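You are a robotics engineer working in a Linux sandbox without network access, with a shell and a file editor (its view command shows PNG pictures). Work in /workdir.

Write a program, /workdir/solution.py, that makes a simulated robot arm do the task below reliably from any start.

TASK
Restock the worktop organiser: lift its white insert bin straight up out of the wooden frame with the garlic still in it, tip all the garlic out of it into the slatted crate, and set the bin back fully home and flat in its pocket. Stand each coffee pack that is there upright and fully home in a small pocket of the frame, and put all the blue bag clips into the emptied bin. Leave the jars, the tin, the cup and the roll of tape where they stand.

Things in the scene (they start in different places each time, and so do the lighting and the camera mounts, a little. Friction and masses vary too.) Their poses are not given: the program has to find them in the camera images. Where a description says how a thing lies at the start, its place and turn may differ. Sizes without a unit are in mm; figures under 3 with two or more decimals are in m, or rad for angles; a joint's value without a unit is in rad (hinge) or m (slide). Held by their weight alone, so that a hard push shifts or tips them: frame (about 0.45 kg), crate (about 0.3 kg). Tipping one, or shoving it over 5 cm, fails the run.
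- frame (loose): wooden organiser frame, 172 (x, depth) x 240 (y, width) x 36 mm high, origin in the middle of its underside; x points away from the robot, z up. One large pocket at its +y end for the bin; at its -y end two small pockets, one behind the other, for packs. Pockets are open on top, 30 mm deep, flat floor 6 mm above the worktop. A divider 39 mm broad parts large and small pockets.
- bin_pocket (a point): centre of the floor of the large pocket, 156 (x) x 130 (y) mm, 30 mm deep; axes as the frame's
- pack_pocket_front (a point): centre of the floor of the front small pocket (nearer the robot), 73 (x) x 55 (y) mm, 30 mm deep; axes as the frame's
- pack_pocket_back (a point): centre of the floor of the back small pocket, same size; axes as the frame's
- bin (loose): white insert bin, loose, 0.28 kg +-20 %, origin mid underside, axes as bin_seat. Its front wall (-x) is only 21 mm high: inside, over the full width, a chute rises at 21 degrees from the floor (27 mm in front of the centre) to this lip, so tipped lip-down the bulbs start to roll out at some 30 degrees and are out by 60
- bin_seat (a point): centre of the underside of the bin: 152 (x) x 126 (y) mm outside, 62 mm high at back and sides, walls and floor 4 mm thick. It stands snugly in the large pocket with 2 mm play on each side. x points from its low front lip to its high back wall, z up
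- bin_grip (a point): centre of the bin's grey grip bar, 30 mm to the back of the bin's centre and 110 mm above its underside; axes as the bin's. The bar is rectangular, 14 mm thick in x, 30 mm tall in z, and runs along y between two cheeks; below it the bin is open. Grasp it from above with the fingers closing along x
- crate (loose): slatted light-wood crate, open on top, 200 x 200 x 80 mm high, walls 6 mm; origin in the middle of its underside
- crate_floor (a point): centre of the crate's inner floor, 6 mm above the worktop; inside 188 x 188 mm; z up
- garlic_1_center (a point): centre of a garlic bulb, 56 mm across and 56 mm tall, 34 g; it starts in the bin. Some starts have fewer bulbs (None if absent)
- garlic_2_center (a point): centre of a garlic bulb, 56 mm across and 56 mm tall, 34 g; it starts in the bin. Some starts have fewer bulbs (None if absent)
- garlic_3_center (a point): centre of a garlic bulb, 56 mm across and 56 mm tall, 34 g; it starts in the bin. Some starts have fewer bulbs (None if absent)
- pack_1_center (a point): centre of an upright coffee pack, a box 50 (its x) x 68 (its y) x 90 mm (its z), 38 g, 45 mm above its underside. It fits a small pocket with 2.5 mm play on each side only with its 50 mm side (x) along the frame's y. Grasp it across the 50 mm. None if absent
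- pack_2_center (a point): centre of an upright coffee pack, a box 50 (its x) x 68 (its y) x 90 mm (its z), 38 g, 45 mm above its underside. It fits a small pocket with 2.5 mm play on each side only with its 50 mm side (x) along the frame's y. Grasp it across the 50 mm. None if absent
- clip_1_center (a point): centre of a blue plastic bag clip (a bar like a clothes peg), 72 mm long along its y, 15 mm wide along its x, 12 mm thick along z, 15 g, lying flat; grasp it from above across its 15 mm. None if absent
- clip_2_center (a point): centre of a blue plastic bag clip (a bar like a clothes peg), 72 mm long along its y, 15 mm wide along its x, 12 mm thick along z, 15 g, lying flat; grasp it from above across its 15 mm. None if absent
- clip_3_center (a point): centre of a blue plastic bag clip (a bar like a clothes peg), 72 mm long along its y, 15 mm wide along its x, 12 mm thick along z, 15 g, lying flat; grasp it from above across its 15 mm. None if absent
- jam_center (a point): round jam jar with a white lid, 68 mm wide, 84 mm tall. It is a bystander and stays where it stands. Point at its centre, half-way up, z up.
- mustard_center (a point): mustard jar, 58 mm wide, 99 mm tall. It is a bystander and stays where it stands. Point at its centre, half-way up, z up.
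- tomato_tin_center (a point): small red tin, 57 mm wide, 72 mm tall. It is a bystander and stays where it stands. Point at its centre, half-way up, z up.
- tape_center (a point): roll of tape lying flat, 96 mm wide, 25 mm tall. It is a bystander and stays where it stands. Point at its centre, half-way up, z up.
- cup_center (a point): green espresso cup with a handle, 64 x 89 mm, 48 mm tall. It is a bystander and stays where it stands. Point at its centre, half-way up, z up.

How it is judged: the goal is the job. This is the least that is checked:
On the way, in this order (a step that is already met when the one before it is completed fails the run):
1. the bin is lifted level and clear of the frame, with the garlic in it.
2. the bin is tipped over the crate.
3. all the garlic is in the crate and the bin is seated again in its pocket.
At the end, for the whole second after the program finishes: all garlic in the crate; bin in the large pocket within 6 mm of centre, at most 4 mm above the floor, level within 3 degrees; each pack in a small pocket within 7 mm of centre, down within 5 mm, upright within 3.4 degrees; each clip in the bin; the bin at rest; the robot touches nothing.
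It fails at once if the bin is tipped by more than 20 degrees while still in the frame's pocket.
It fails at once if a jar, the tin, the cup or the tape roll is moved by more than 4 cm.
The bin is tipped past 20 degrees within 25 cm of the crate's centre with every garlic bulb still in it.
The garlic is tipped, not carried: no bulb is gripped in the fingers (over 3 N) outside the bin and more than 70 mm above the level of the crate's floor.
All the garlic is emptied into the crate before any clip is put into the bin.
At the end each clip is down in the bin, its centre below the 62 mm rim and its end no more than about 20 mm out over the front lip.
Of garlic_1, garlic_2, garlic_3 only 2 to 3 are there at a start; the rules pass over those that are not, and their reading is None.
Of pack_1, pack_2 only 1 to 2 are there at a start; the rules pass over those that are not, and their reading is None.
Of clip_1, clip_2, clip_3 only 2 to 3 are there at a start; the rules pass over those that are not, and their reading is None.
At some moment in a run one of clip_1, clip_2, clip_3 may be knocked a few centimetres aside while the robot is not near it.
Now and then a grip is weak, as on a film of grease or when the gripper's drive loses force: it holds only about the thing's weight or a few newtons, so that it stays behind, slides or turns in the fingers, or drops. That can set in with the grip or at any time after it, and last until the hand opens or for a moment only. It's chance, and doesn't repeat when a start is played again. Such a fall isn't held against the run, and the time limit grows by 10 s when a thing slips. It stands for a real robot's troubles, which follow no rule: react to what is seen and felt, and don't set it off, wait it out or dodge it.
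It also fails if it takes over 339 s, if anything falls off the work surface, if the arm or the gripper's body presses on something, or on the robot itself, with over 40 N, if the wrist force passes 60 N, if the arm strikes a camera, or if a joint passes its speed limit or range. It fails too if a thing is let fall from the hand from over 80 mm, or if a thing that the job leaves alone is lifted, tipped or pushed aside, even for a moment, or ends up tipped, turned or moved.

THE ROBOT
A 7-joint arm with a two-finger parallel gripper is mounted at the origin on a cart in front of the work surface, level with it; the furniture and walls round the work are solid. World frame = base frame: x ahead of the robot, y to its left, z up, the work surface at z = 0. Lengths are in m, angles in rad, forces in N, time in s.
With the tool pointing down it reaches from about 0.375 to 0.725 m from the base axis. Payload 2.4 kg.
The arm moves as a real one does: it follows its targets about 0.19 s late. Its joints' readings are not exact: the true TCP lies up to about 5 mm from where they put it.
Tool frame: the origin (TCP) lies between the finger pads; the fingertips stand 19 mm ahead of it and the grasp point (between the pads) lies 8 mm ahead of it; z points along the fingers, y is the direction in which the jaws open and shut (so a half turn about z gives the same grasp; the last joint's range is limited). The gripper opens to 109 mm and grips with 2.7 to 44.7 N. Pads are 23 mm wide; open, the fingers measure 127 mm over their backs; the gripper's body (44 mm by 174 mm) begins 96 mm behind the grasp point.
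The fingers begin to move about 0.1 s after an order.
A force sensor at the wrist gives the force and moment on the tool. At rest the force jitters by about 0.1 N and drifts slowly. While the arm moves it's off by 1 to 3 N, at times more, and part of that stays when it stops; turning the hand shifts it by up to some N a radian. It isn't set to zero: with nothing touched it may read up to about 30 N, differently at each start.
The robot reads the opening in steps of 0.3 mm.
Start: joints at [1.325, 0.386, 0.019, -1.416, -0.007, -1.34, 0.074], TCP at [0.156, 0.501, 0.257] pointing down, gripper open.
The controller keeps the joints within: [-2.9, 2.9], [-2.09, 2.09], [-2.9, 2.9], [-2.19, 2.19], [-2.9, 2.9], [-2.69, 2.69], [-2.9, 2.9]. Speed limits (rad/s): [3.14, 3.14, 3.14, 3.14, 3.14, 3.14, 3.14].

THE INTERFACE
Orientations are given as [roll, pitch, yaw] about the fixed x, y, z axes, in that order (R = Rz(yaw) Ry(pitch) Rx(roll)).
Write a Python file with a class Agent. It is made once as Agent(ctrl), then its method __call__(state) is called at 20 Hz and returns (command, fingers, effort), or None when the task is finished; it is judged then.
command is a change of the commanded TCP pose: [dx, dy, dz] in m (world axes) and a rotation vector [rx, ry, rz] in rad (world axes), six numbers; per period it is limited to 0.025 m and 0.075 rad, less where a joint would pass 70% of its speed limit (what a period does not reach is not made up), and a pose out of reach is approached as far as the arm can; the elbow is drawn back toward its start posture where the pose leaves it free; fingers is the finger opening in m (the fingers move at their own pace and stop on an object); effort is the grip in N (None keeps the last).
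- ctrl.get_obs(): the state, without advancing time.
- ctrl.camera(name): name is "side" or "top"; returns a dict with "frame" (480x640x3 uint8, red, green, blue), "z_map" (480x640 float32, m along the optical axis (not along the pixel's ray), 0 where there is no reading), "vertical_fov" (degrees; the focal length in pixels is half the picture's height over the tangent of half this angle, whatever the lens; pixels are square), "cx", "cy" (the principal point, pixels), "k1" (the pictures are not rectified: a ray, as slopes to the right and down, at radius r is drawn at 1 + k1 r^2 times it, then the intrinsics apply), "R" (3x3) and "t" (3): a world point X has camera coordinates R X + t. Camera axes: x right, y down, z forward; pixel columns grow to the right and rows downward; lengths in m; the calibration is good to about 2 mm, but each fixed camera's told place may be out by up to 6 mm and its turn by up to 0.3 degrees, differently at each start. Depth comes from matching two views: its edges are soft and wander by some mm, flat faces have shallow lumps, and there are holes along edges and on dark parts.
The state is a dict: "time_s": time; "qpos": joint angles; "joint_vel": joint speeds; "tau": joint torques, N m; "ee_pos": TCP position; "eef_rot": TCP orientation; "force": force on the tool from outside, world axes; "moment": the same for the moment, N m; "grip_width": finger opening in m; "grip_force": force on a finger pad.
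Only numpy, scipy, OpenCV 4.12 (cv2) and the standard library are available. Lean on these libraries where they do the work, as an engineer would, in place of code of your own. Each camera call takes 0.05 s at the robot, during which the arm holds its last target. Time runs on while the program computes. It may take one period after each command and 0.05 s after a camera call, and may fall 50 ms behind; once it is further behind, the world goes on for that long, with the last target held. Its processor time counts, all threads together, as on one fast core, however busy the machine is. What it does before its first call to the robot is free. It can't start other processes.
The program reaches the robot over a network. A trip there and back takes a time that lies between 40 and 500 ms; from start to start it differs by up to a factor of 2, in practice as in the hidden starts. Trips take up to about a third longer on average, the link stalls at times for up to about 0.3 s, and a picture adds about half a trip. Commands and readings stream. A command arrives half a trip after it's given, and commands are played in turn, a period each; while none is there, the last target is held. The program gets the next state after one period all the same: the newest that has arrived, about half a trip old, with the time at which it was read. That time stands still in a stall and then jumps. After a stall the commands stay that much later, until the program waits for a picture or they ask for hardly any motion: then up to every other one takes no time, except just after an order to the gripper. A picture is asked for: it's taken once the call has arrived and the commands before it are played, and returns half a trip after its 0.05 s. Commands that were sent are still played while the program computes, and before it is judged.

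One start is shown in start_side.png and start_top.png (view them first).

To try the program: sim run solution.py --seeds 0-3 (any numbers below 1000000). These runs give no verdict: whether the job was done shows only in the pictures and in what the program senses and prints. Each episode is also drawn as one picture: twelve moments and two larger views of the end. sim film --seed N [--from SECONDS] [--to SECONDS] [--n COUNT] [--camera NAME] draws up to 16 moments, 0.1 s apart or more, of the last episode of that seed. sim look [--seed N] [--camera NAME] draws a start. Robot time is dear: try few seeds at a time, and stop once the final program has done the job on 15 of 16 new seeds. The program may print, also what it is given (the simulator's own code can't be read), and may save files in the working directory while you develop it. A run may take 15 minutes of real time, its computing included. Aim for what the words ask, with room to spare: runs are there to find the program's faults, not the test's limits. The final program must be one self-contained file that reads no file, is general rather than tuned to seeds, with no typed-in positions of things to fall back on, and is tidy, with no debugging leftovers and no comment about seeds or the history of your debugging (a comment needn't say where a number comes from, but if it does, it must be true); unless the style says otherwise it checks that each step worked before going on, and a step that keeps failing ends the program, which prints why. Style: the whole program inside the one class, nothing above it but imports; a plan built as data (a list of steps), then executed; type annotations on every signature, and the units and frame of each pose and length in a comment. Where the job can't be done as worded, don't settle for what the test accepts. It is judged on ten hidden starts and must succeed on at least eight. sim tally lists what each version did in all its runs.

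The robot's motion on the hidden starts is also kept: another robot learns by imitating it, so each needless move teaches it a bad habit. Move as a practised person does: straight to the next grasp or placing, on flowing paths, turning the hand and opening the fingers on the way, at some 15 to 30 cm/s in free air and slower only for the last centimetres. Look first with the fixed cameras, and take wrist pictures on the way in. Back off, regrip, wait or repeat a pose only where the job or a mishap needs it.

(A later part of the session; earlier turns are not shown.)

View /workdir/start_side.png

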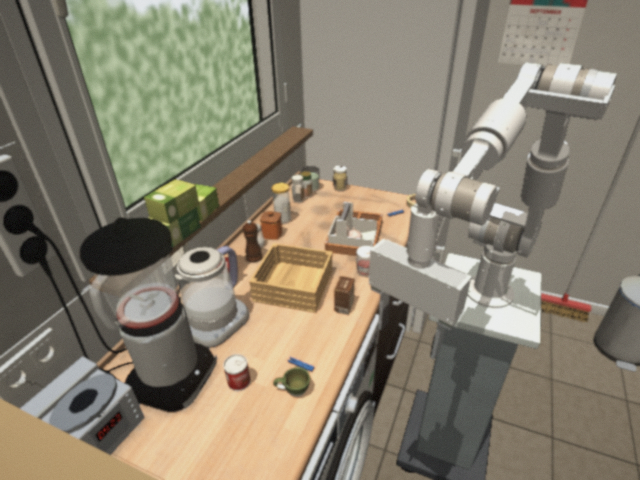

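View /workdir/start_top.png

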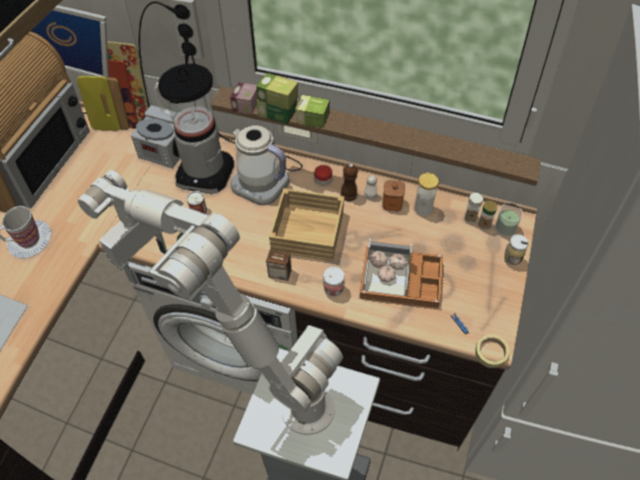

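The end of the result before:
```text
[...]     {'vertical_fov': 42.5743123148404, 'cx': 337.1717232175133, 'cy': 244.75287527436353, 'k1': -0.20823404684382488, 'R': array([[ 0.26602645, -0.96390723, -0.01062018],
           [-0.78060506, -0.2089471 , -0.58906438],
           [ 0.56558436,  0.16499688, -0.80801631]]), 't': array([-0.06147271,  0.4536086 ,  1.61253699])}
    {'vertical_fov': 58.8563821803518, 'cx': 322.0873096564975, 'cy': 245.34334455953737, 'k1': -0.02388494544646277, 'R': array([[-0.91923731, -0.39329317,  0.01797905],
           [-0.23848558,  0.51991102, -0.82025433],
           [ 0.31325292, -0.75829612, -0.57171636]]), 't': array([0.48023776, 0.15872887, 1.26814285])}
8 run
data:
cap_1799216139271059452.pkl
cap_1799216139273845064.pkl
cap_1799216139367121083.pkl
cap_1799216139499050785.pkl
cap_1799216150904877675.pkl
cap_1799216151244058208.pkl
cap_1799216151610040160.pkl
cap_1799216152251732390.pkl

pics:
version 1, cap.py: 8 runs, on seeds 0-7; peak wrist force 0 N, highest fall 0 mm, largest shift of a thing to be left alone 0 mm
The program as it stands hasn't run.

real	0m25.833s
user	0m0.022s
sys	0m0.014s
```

```bash
cd /workdir/data; mv cap_1799216139273845064.pkl s0.pkl; mv cap_1799216139271059452.pkl s1.pkl; mv cap_1799216139367121083.pkl s2.pkl; mv cap_1799216139499050785.pkl s3.pkl; i=4; for f in cap_*; do mv $f s$i.pkl; i=$((i+1)); done; cd ..
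python3 -c "import matplotlib; print(matplotlib.__version__)"
cat > v.py <<'E'
import numpy as np, cv2, pickle
def load(i): return pickle.load(open(f'data/s{i}.pkl','rb'))
def rays(c):
    f=240/np.tan(np.radians(c['vertical_fov'])/2)
    u,v=np.meshgrid(np.arange(640),np.arange(480))
    d=np.stack([(u-c['cx'])/f,(v-c['cy'])/f],-1); x=d.copy()
    for _ in range(12): x=d/(1+c['k1']*(x**2).sum(-1,keepdims=True))
    return np.concatenate([x,np.ones((480,640,1))],-1)
def cloud(c,z=None):
    z=c['z_map'] if z is None else z
    return (rays(c)*z[...,None]-c['t'])@c['R']
def proj(c,X):
    f=240/np.tan(np.radians(c['vertical_fov'])/2)
    p=X@c['R'].T+c['t']; x=p[...,:2]/p[...,2:]
    return x*(1+c['k1']*(x**2).sum(-1,keepdims=True))*f+[c['cx'],c['cy']]
E
python3 - <<'E'
from v import *
T=[];S=[]
for i in range(8):
    d=load(i)
    T.append(cv2.resize(d['top'][0]['frame'][130:390,100:560,::-1],None,fx=2,fy=2,interpolation=cv2.INTER_CUBIC))
    S.append(cv2.resize(d['side'][0]['frame'][150:450,180:440,::-1],None,fx=2,fy=2,interpolation=cv2.INTER_CUBIC))
cv2.imwrite('a.png',np.vstack([np.hstack(T[i:i+2]) for i in range(0,8,2)]))
cv2.imwrite('b.png',np.vstack([np.hstack(S[i:i+4]) for i in range(0,8,4)]))
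for n in('top','side'):
    c=d[n][0];print(-c['R'].T@c['t'])
E
```

View /workdir/a.png

View /workdir/b.png

```text
[-0.54158316 -0.23053735  1.56950801]
[0.08205756 1.06797715 0.84658184]
Traceback (most recent call last):
  File "<string>", line 1, in <module>
    import matplotlib; print(matplotlib.__version__)
    ^^^^^^^^^^^^^^^^^
ModuleNotFoundError: No module named 'matplotlib'
```

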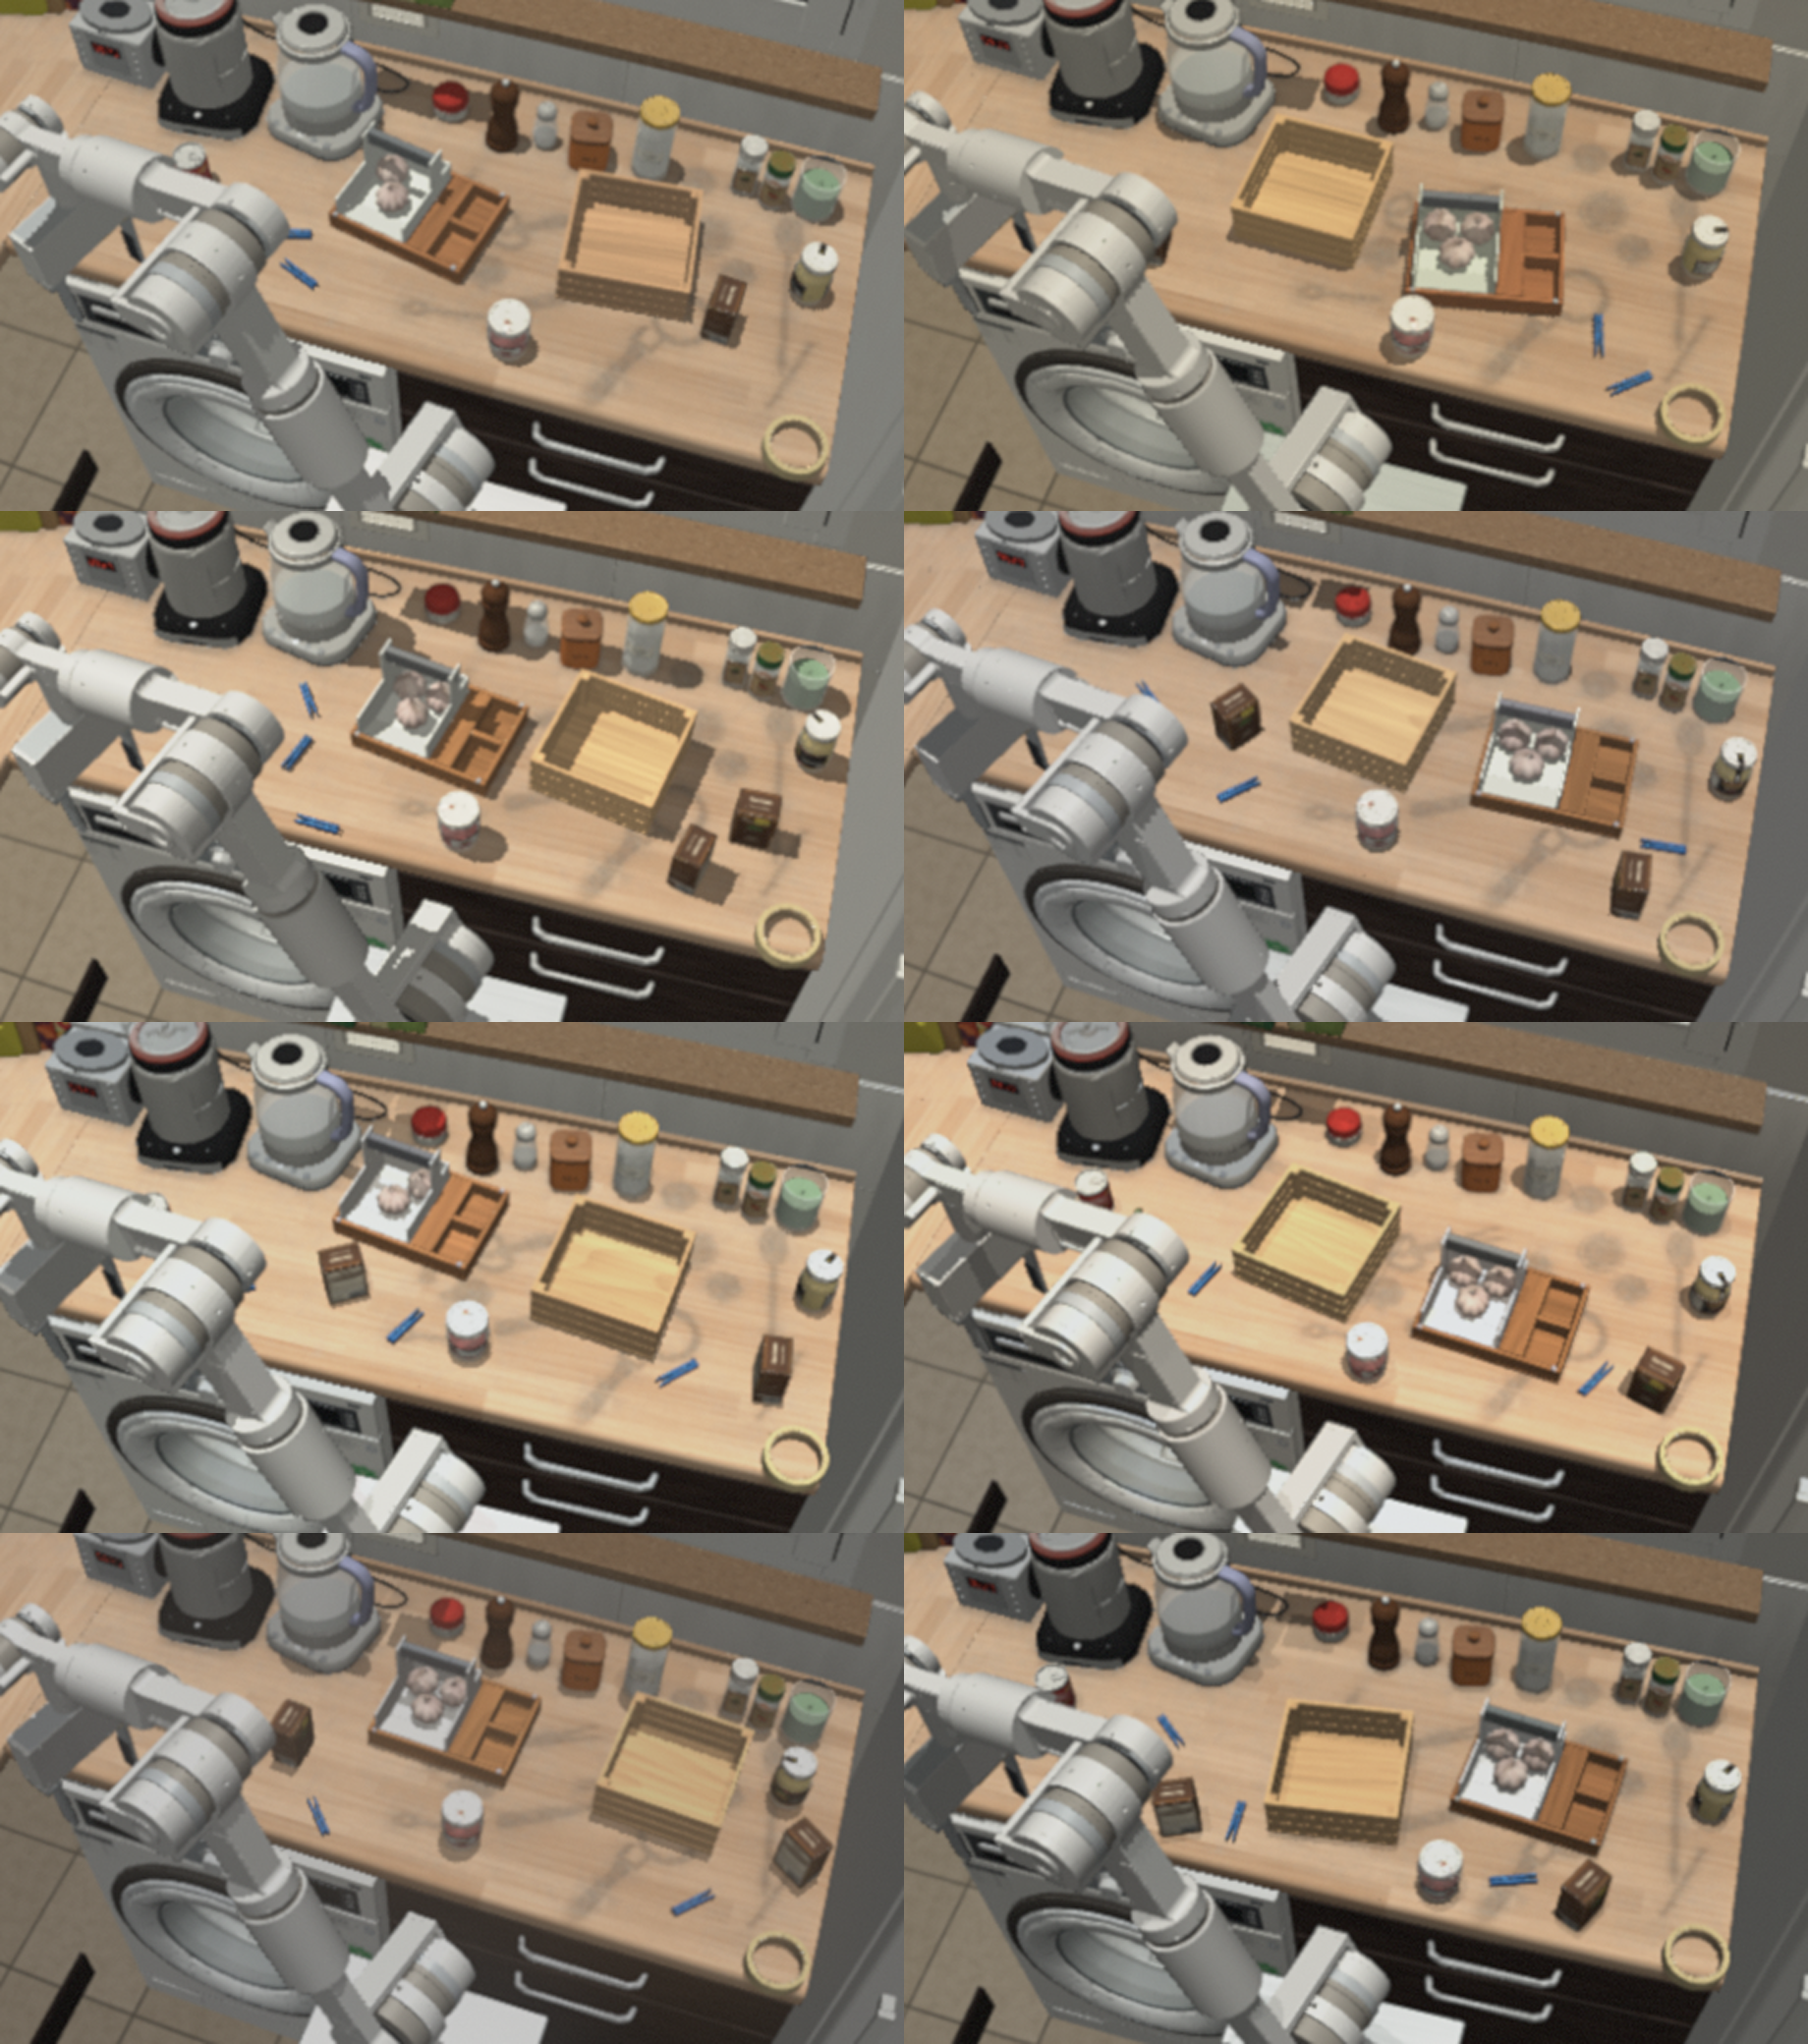

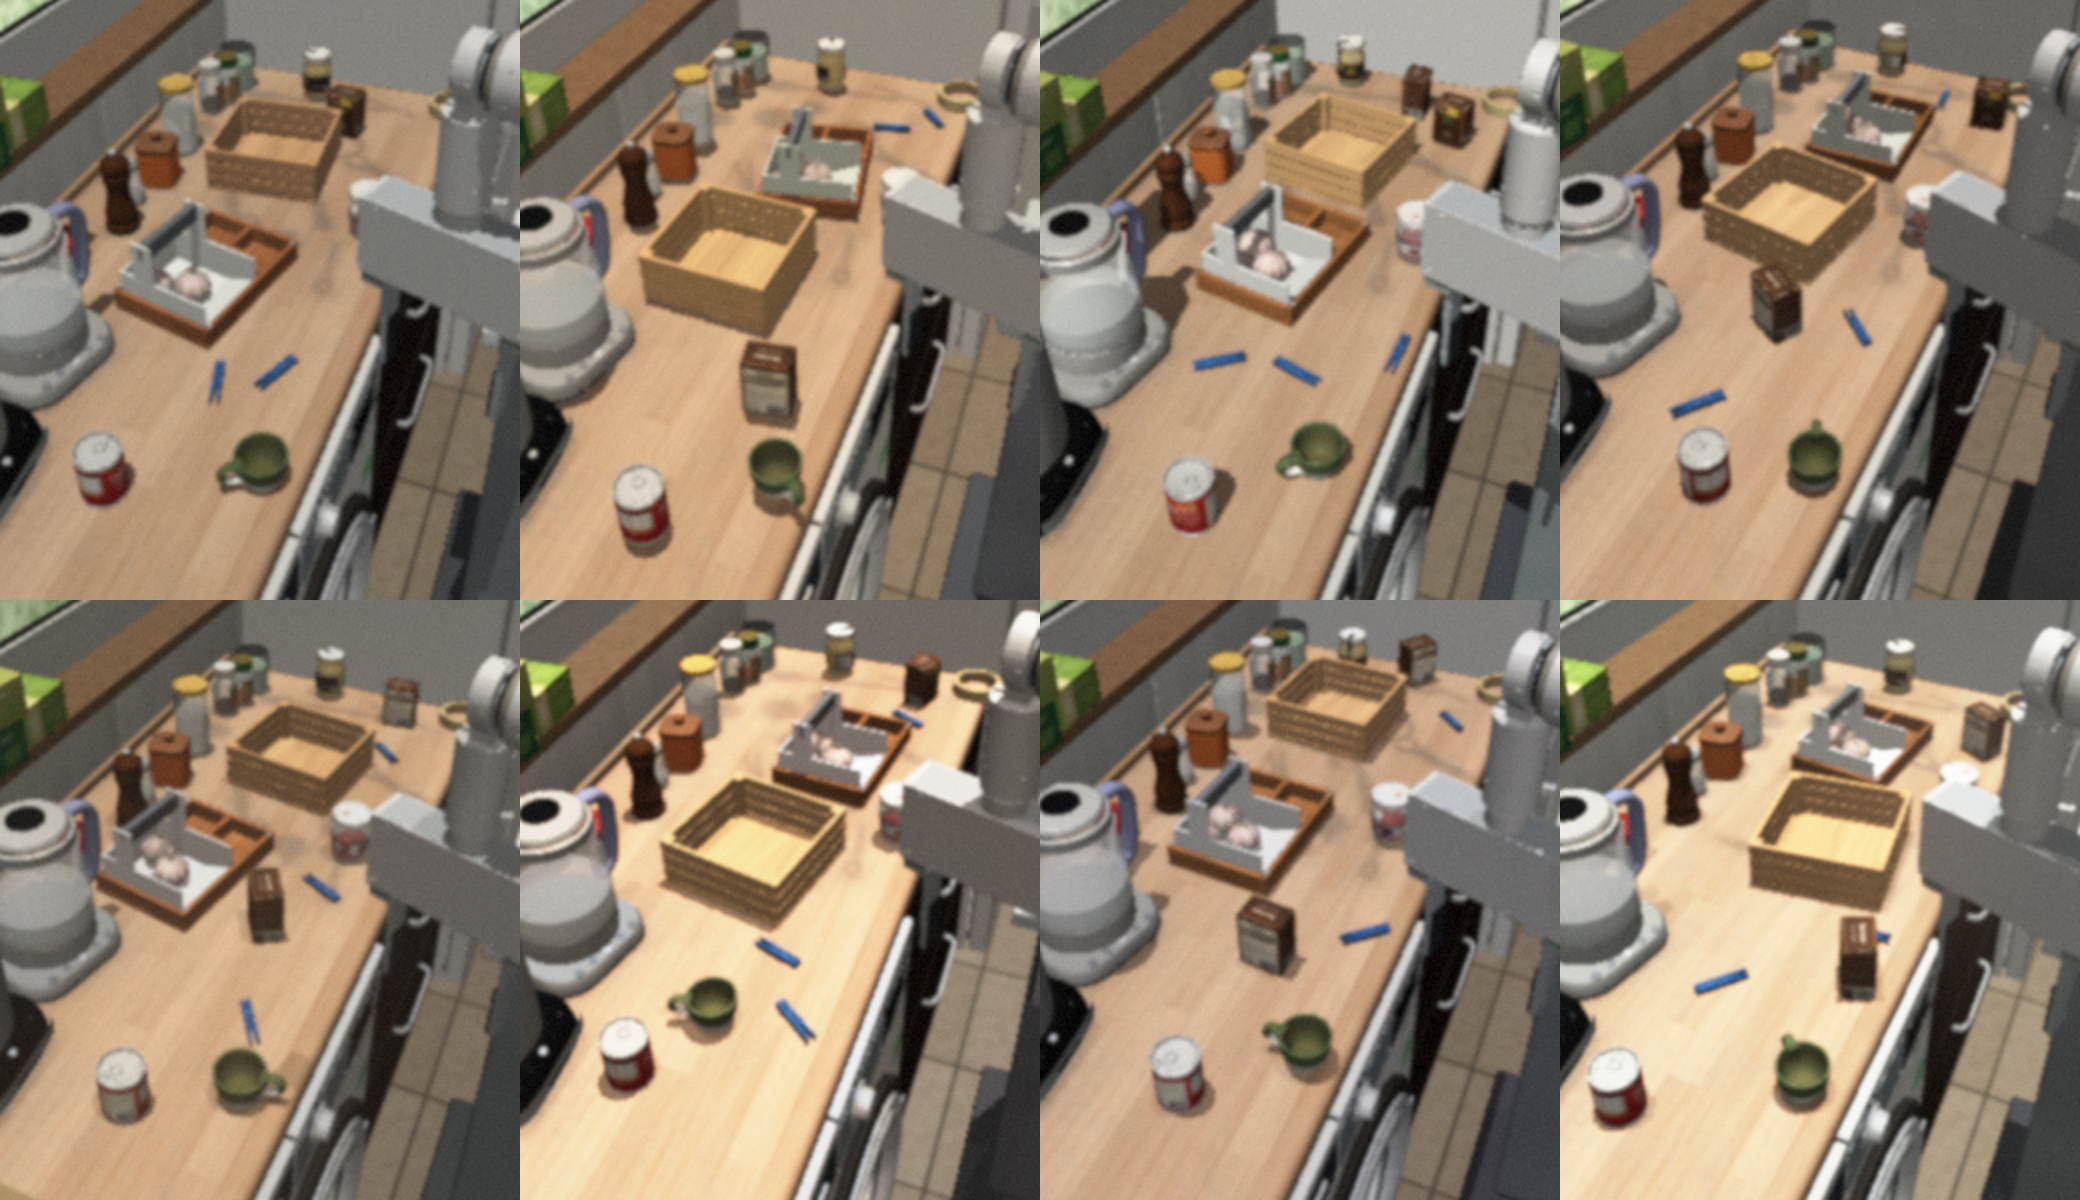

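```bash
cd /workdir; python3 - <<'E'
from v import *
d=load(2)
out=[]
for n,sl in(('top',np.s_[150:370,180:540]),('side',np.s_[160:380,130:490])):
    c=d[n][0];P=cloud(c); h=P[...,2]
    im=cv2.applyColorMap(np.clip((h+0.02)/0.16*255,0,255).astype(np.uint8),cv2.COLORMAP_TURBO); im[c['z_map']==0]=0
    out.append(np.hstack([cv2.resize(x[sl],None,fx=2.8,fy=2.8,interpolation=cv2.INTER_NEAREST) for x in (im,c['frame'][...,::-1])]))
    im2=[]
    for k in (0,1):
        h=cloud(d[n][k])[...,2]
        im=cv2.applyColorMap(np.clip((h+0.015)/0.03*255,0,255).astype(np.uint8),cv2.COLORMAP_TURBO); im2.append(im)
    out.append(np.hstack([cv2.resize(x[sl],None,fx=2.8,fy=2.8,interpolation=cv2.INTER_NEAREST) for x in im2]))
cv2.imwrite('a.png',np.vstack(out))
for i in range(8):
  d=load(i)
  for n in('top','side'):
    P=cloud(d[n][0]); m=(abs(P[...,2])<0.02)&(P[...,0]>.36)&(P[...,0]<.75)&(abs(P[...,1])<.5)
    p=P[m]
    for t in(.008,.005,.004):
        A=np.c_[p[:,0]-.55,p[:,1],np.ones(len(p))]; s=np.linalg.lstsq(A,p[:,2],rcond=None)[0]; r=p[:,2]-A@s; p=p[abs(r)<t]
    print(i,n,np.round(s*1000,1),r.std()*1000,(d[n][0]['z_map']-d[n][1]['z_map'])[m&(d[n][1]['z_map']>0)].std(), (d[n][0]['frame'].astype(float)-d[n][1]['frame'])[m].std())
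E
```

View /workdir/a.png

```text
0 top [7.3 0.6 9.2] 2.7668141303310527 0.008383893 0.9541774876163289
0 side [ 5.9 -1.4 -5.2] 2.489781873544277 0.0062656095 2.5365821981747394
1 top [1.5 8.5 0. ] 2.7758344328352456 0.0089862645 0.9695815497569363
1 side [-0.9 -1.9  3.4] 2.5214054099296286 0.0061310055 2.4114052743723056
2 top [2.8 3.5 6.3] 2.7700702546195135 0.0091761835 0.9439764969624874
2 side [ 9.5 -3.2 -5.2] 2.508729417325599 0.006693391 2.503197181260711
3 top [ 5.5 -4.2 -0.5] 2.7799575983982576 0.008896283 0.9517697277908934
3 side [ 5.  -6.7  8.4] 2.5295494076092044 0.0060735676 2.363652525518933
4 top [13.9  6.5 -2.9] 2.7968958114420768 0.009075635 0.9074533332886429
4 side [13.9 -3.5 -3.6] 2.5706847000303488 0.0070628957 2.419530606875789
5 top [-2.1  1.  -0.6] 2.811515969672727 0.0090854 0.9061076283566182
5 side [1.2 0.4 2.3] 2.495122916419868 0.0067779464 1.9800945415831983
6 top [11.3 -3.7 11.9] 2.773502849534566 0.0081976475 0.9530099532892334
6 side [ 9.8 -2.2  4.5] 2.50432815369557 0.0057629826 2.399962432601877
7 top [ 1.4  5.8 10.9] 2.7736235111666603 0.008522853 0.9453619602456351
7 side [-4.2 -6.3  0.5] 2.411020153316117 0.0062424988 1.8874647508107478
```

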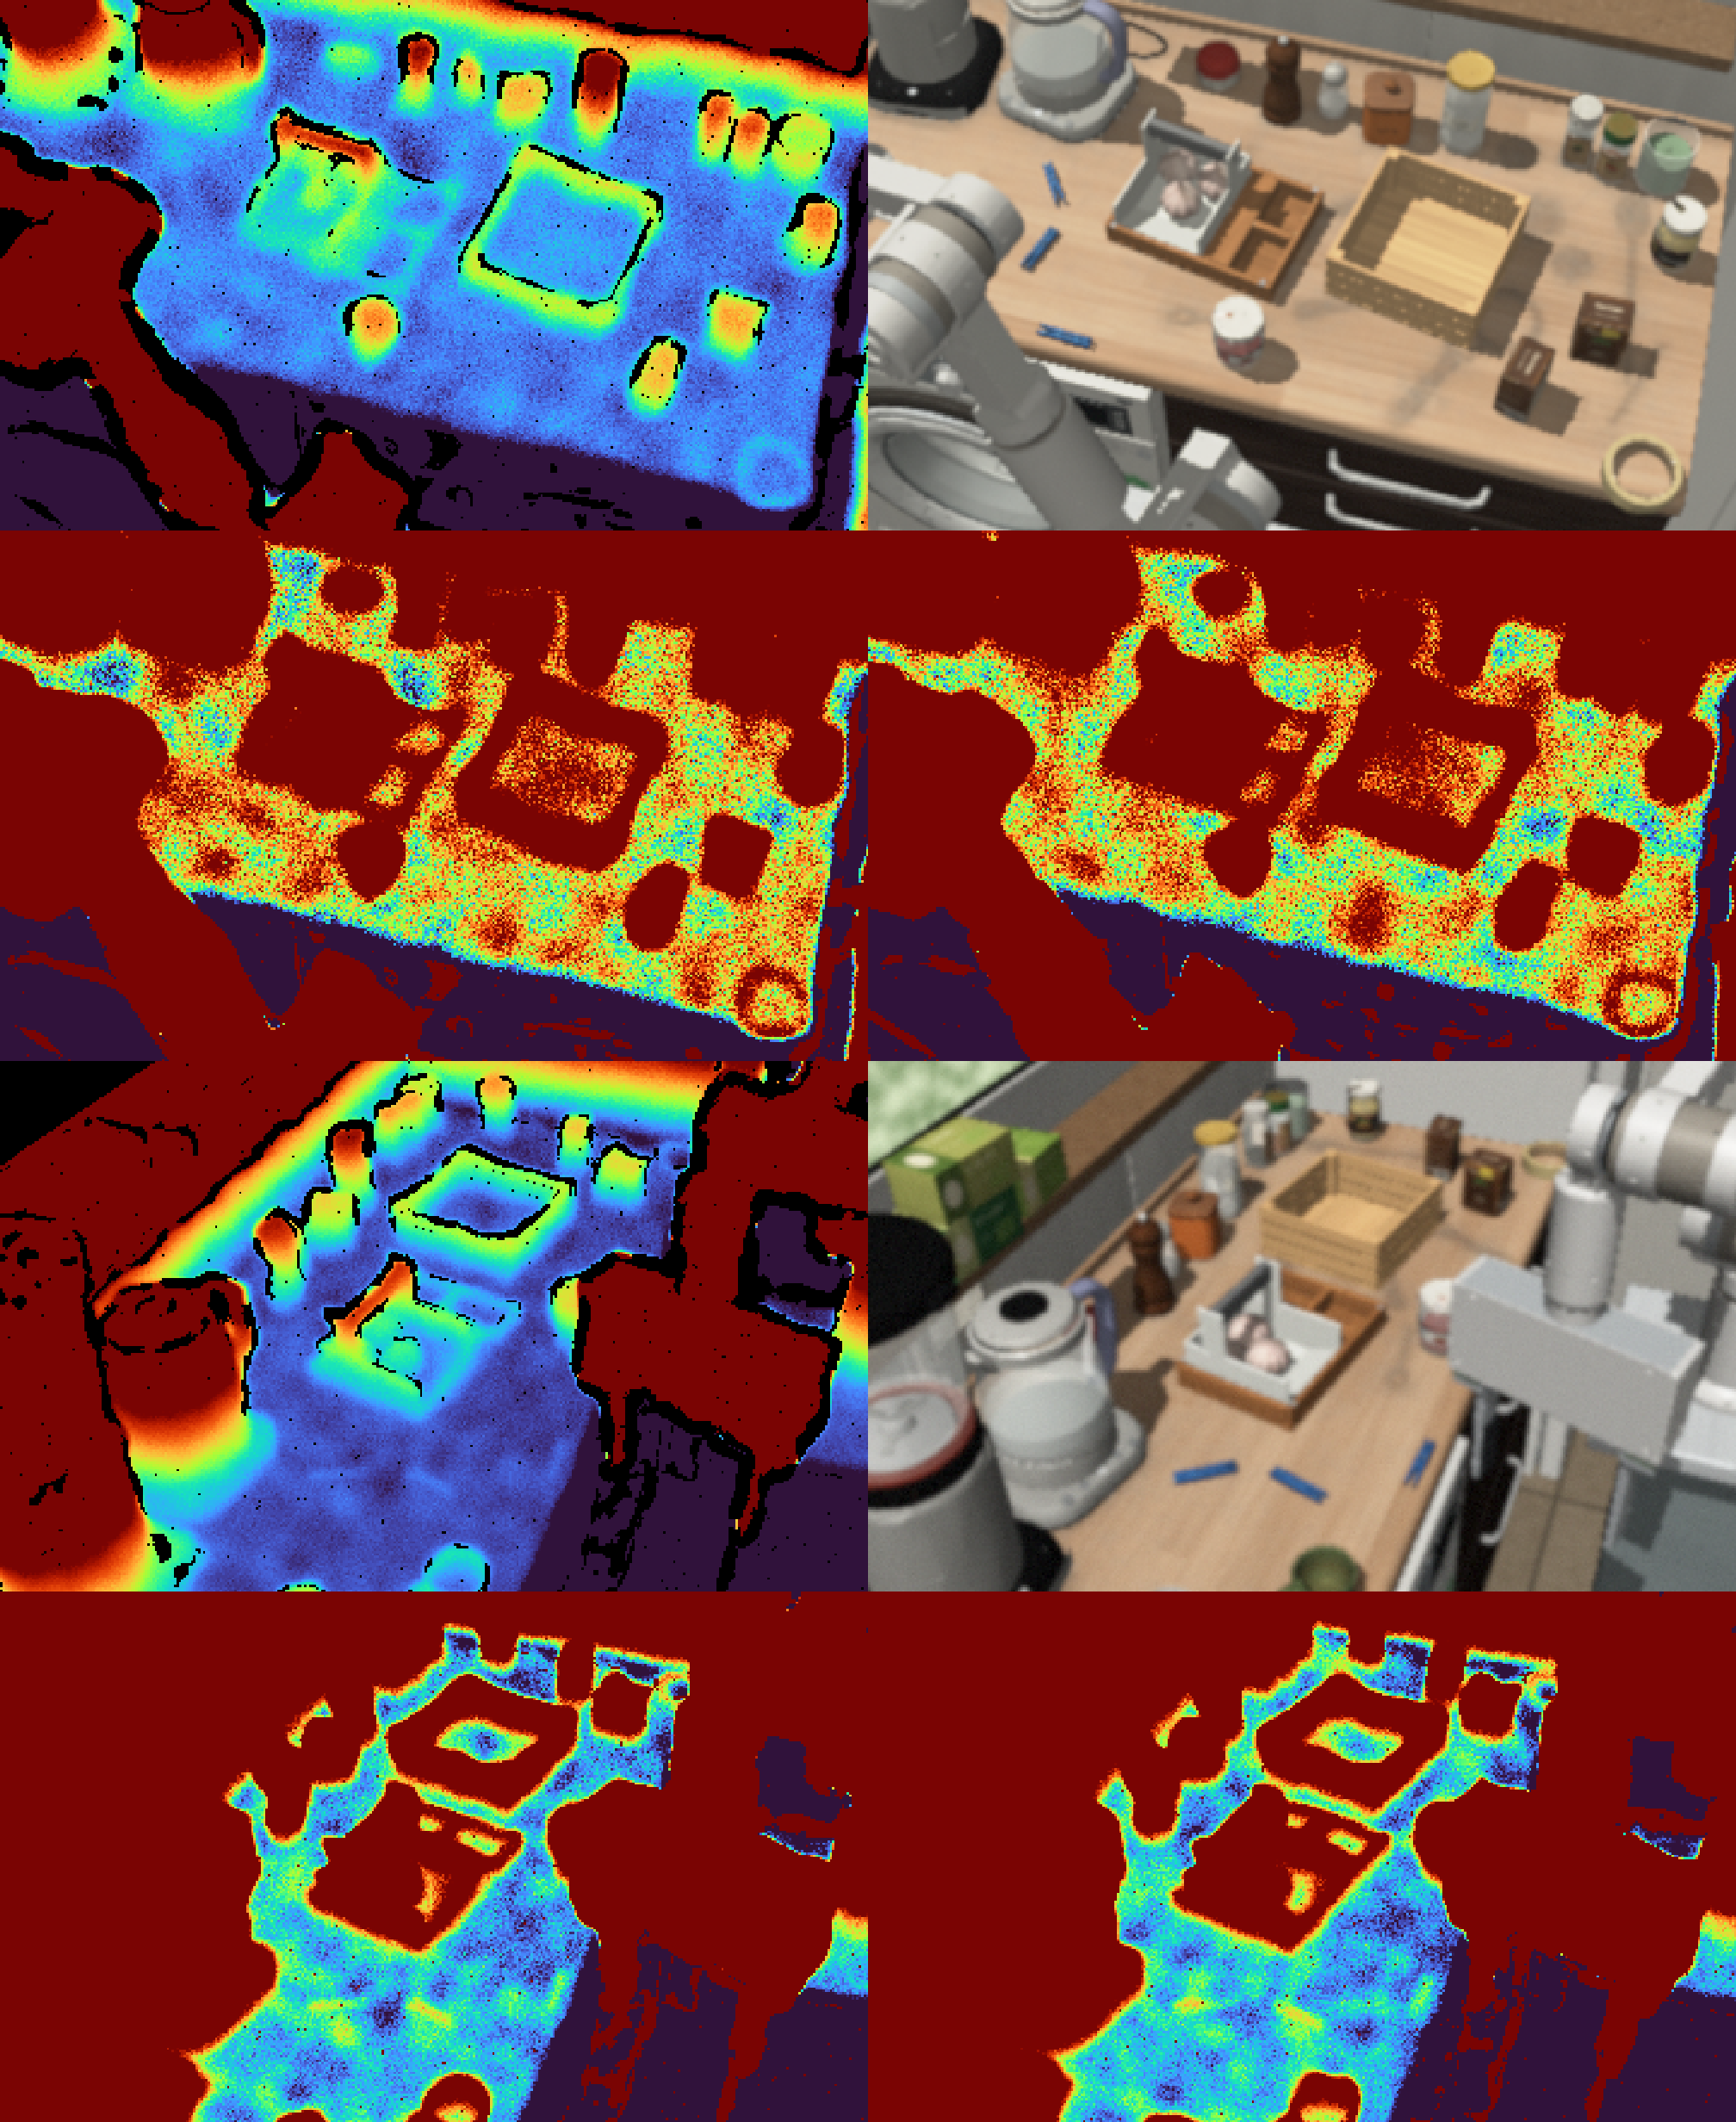

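```bash
cd /workdir; python3 - <<'E'
from v import *
def crop(c,X,r=50,s=5):
    u,v=proj(c,np.array(X)).astype(int)
    im=cv2.copyMakeBorder(c['frame'],100,100,100,100,0)
    return cv2.resize(im[v+100-r:v+100+r,u+100-r:u+100+r,::-1],(600,600),interpolation=cv2.INTER_CUBIC)
d=load(2);e=load(5)
r1=[crop(d['top'][0],[.58,.12,.04],55),crop(d['side'][0],[.58,.12,.04]),crop(d['side'][0],[.154,.501,.36],80)]
r2=[crop(e['top'][0],[.55,-.17,.04],55),crop(e['side'][0],[.55,-.17,.04]),crop(e['top'][0],[.154,.501,.36],60)]
r3=[crop(d['top'][0],[.48,-.38,.04],40),crop(load(4)['top'][0],[.43,.2,.04],30),crop(load(4)['side'][0],[.43,.2,.04],30)]
cv2.imwrite('a.png',np.vstack([np.hstack(r) for r in(r1,r2,r3)]))
E
```

View /workdir/a.png

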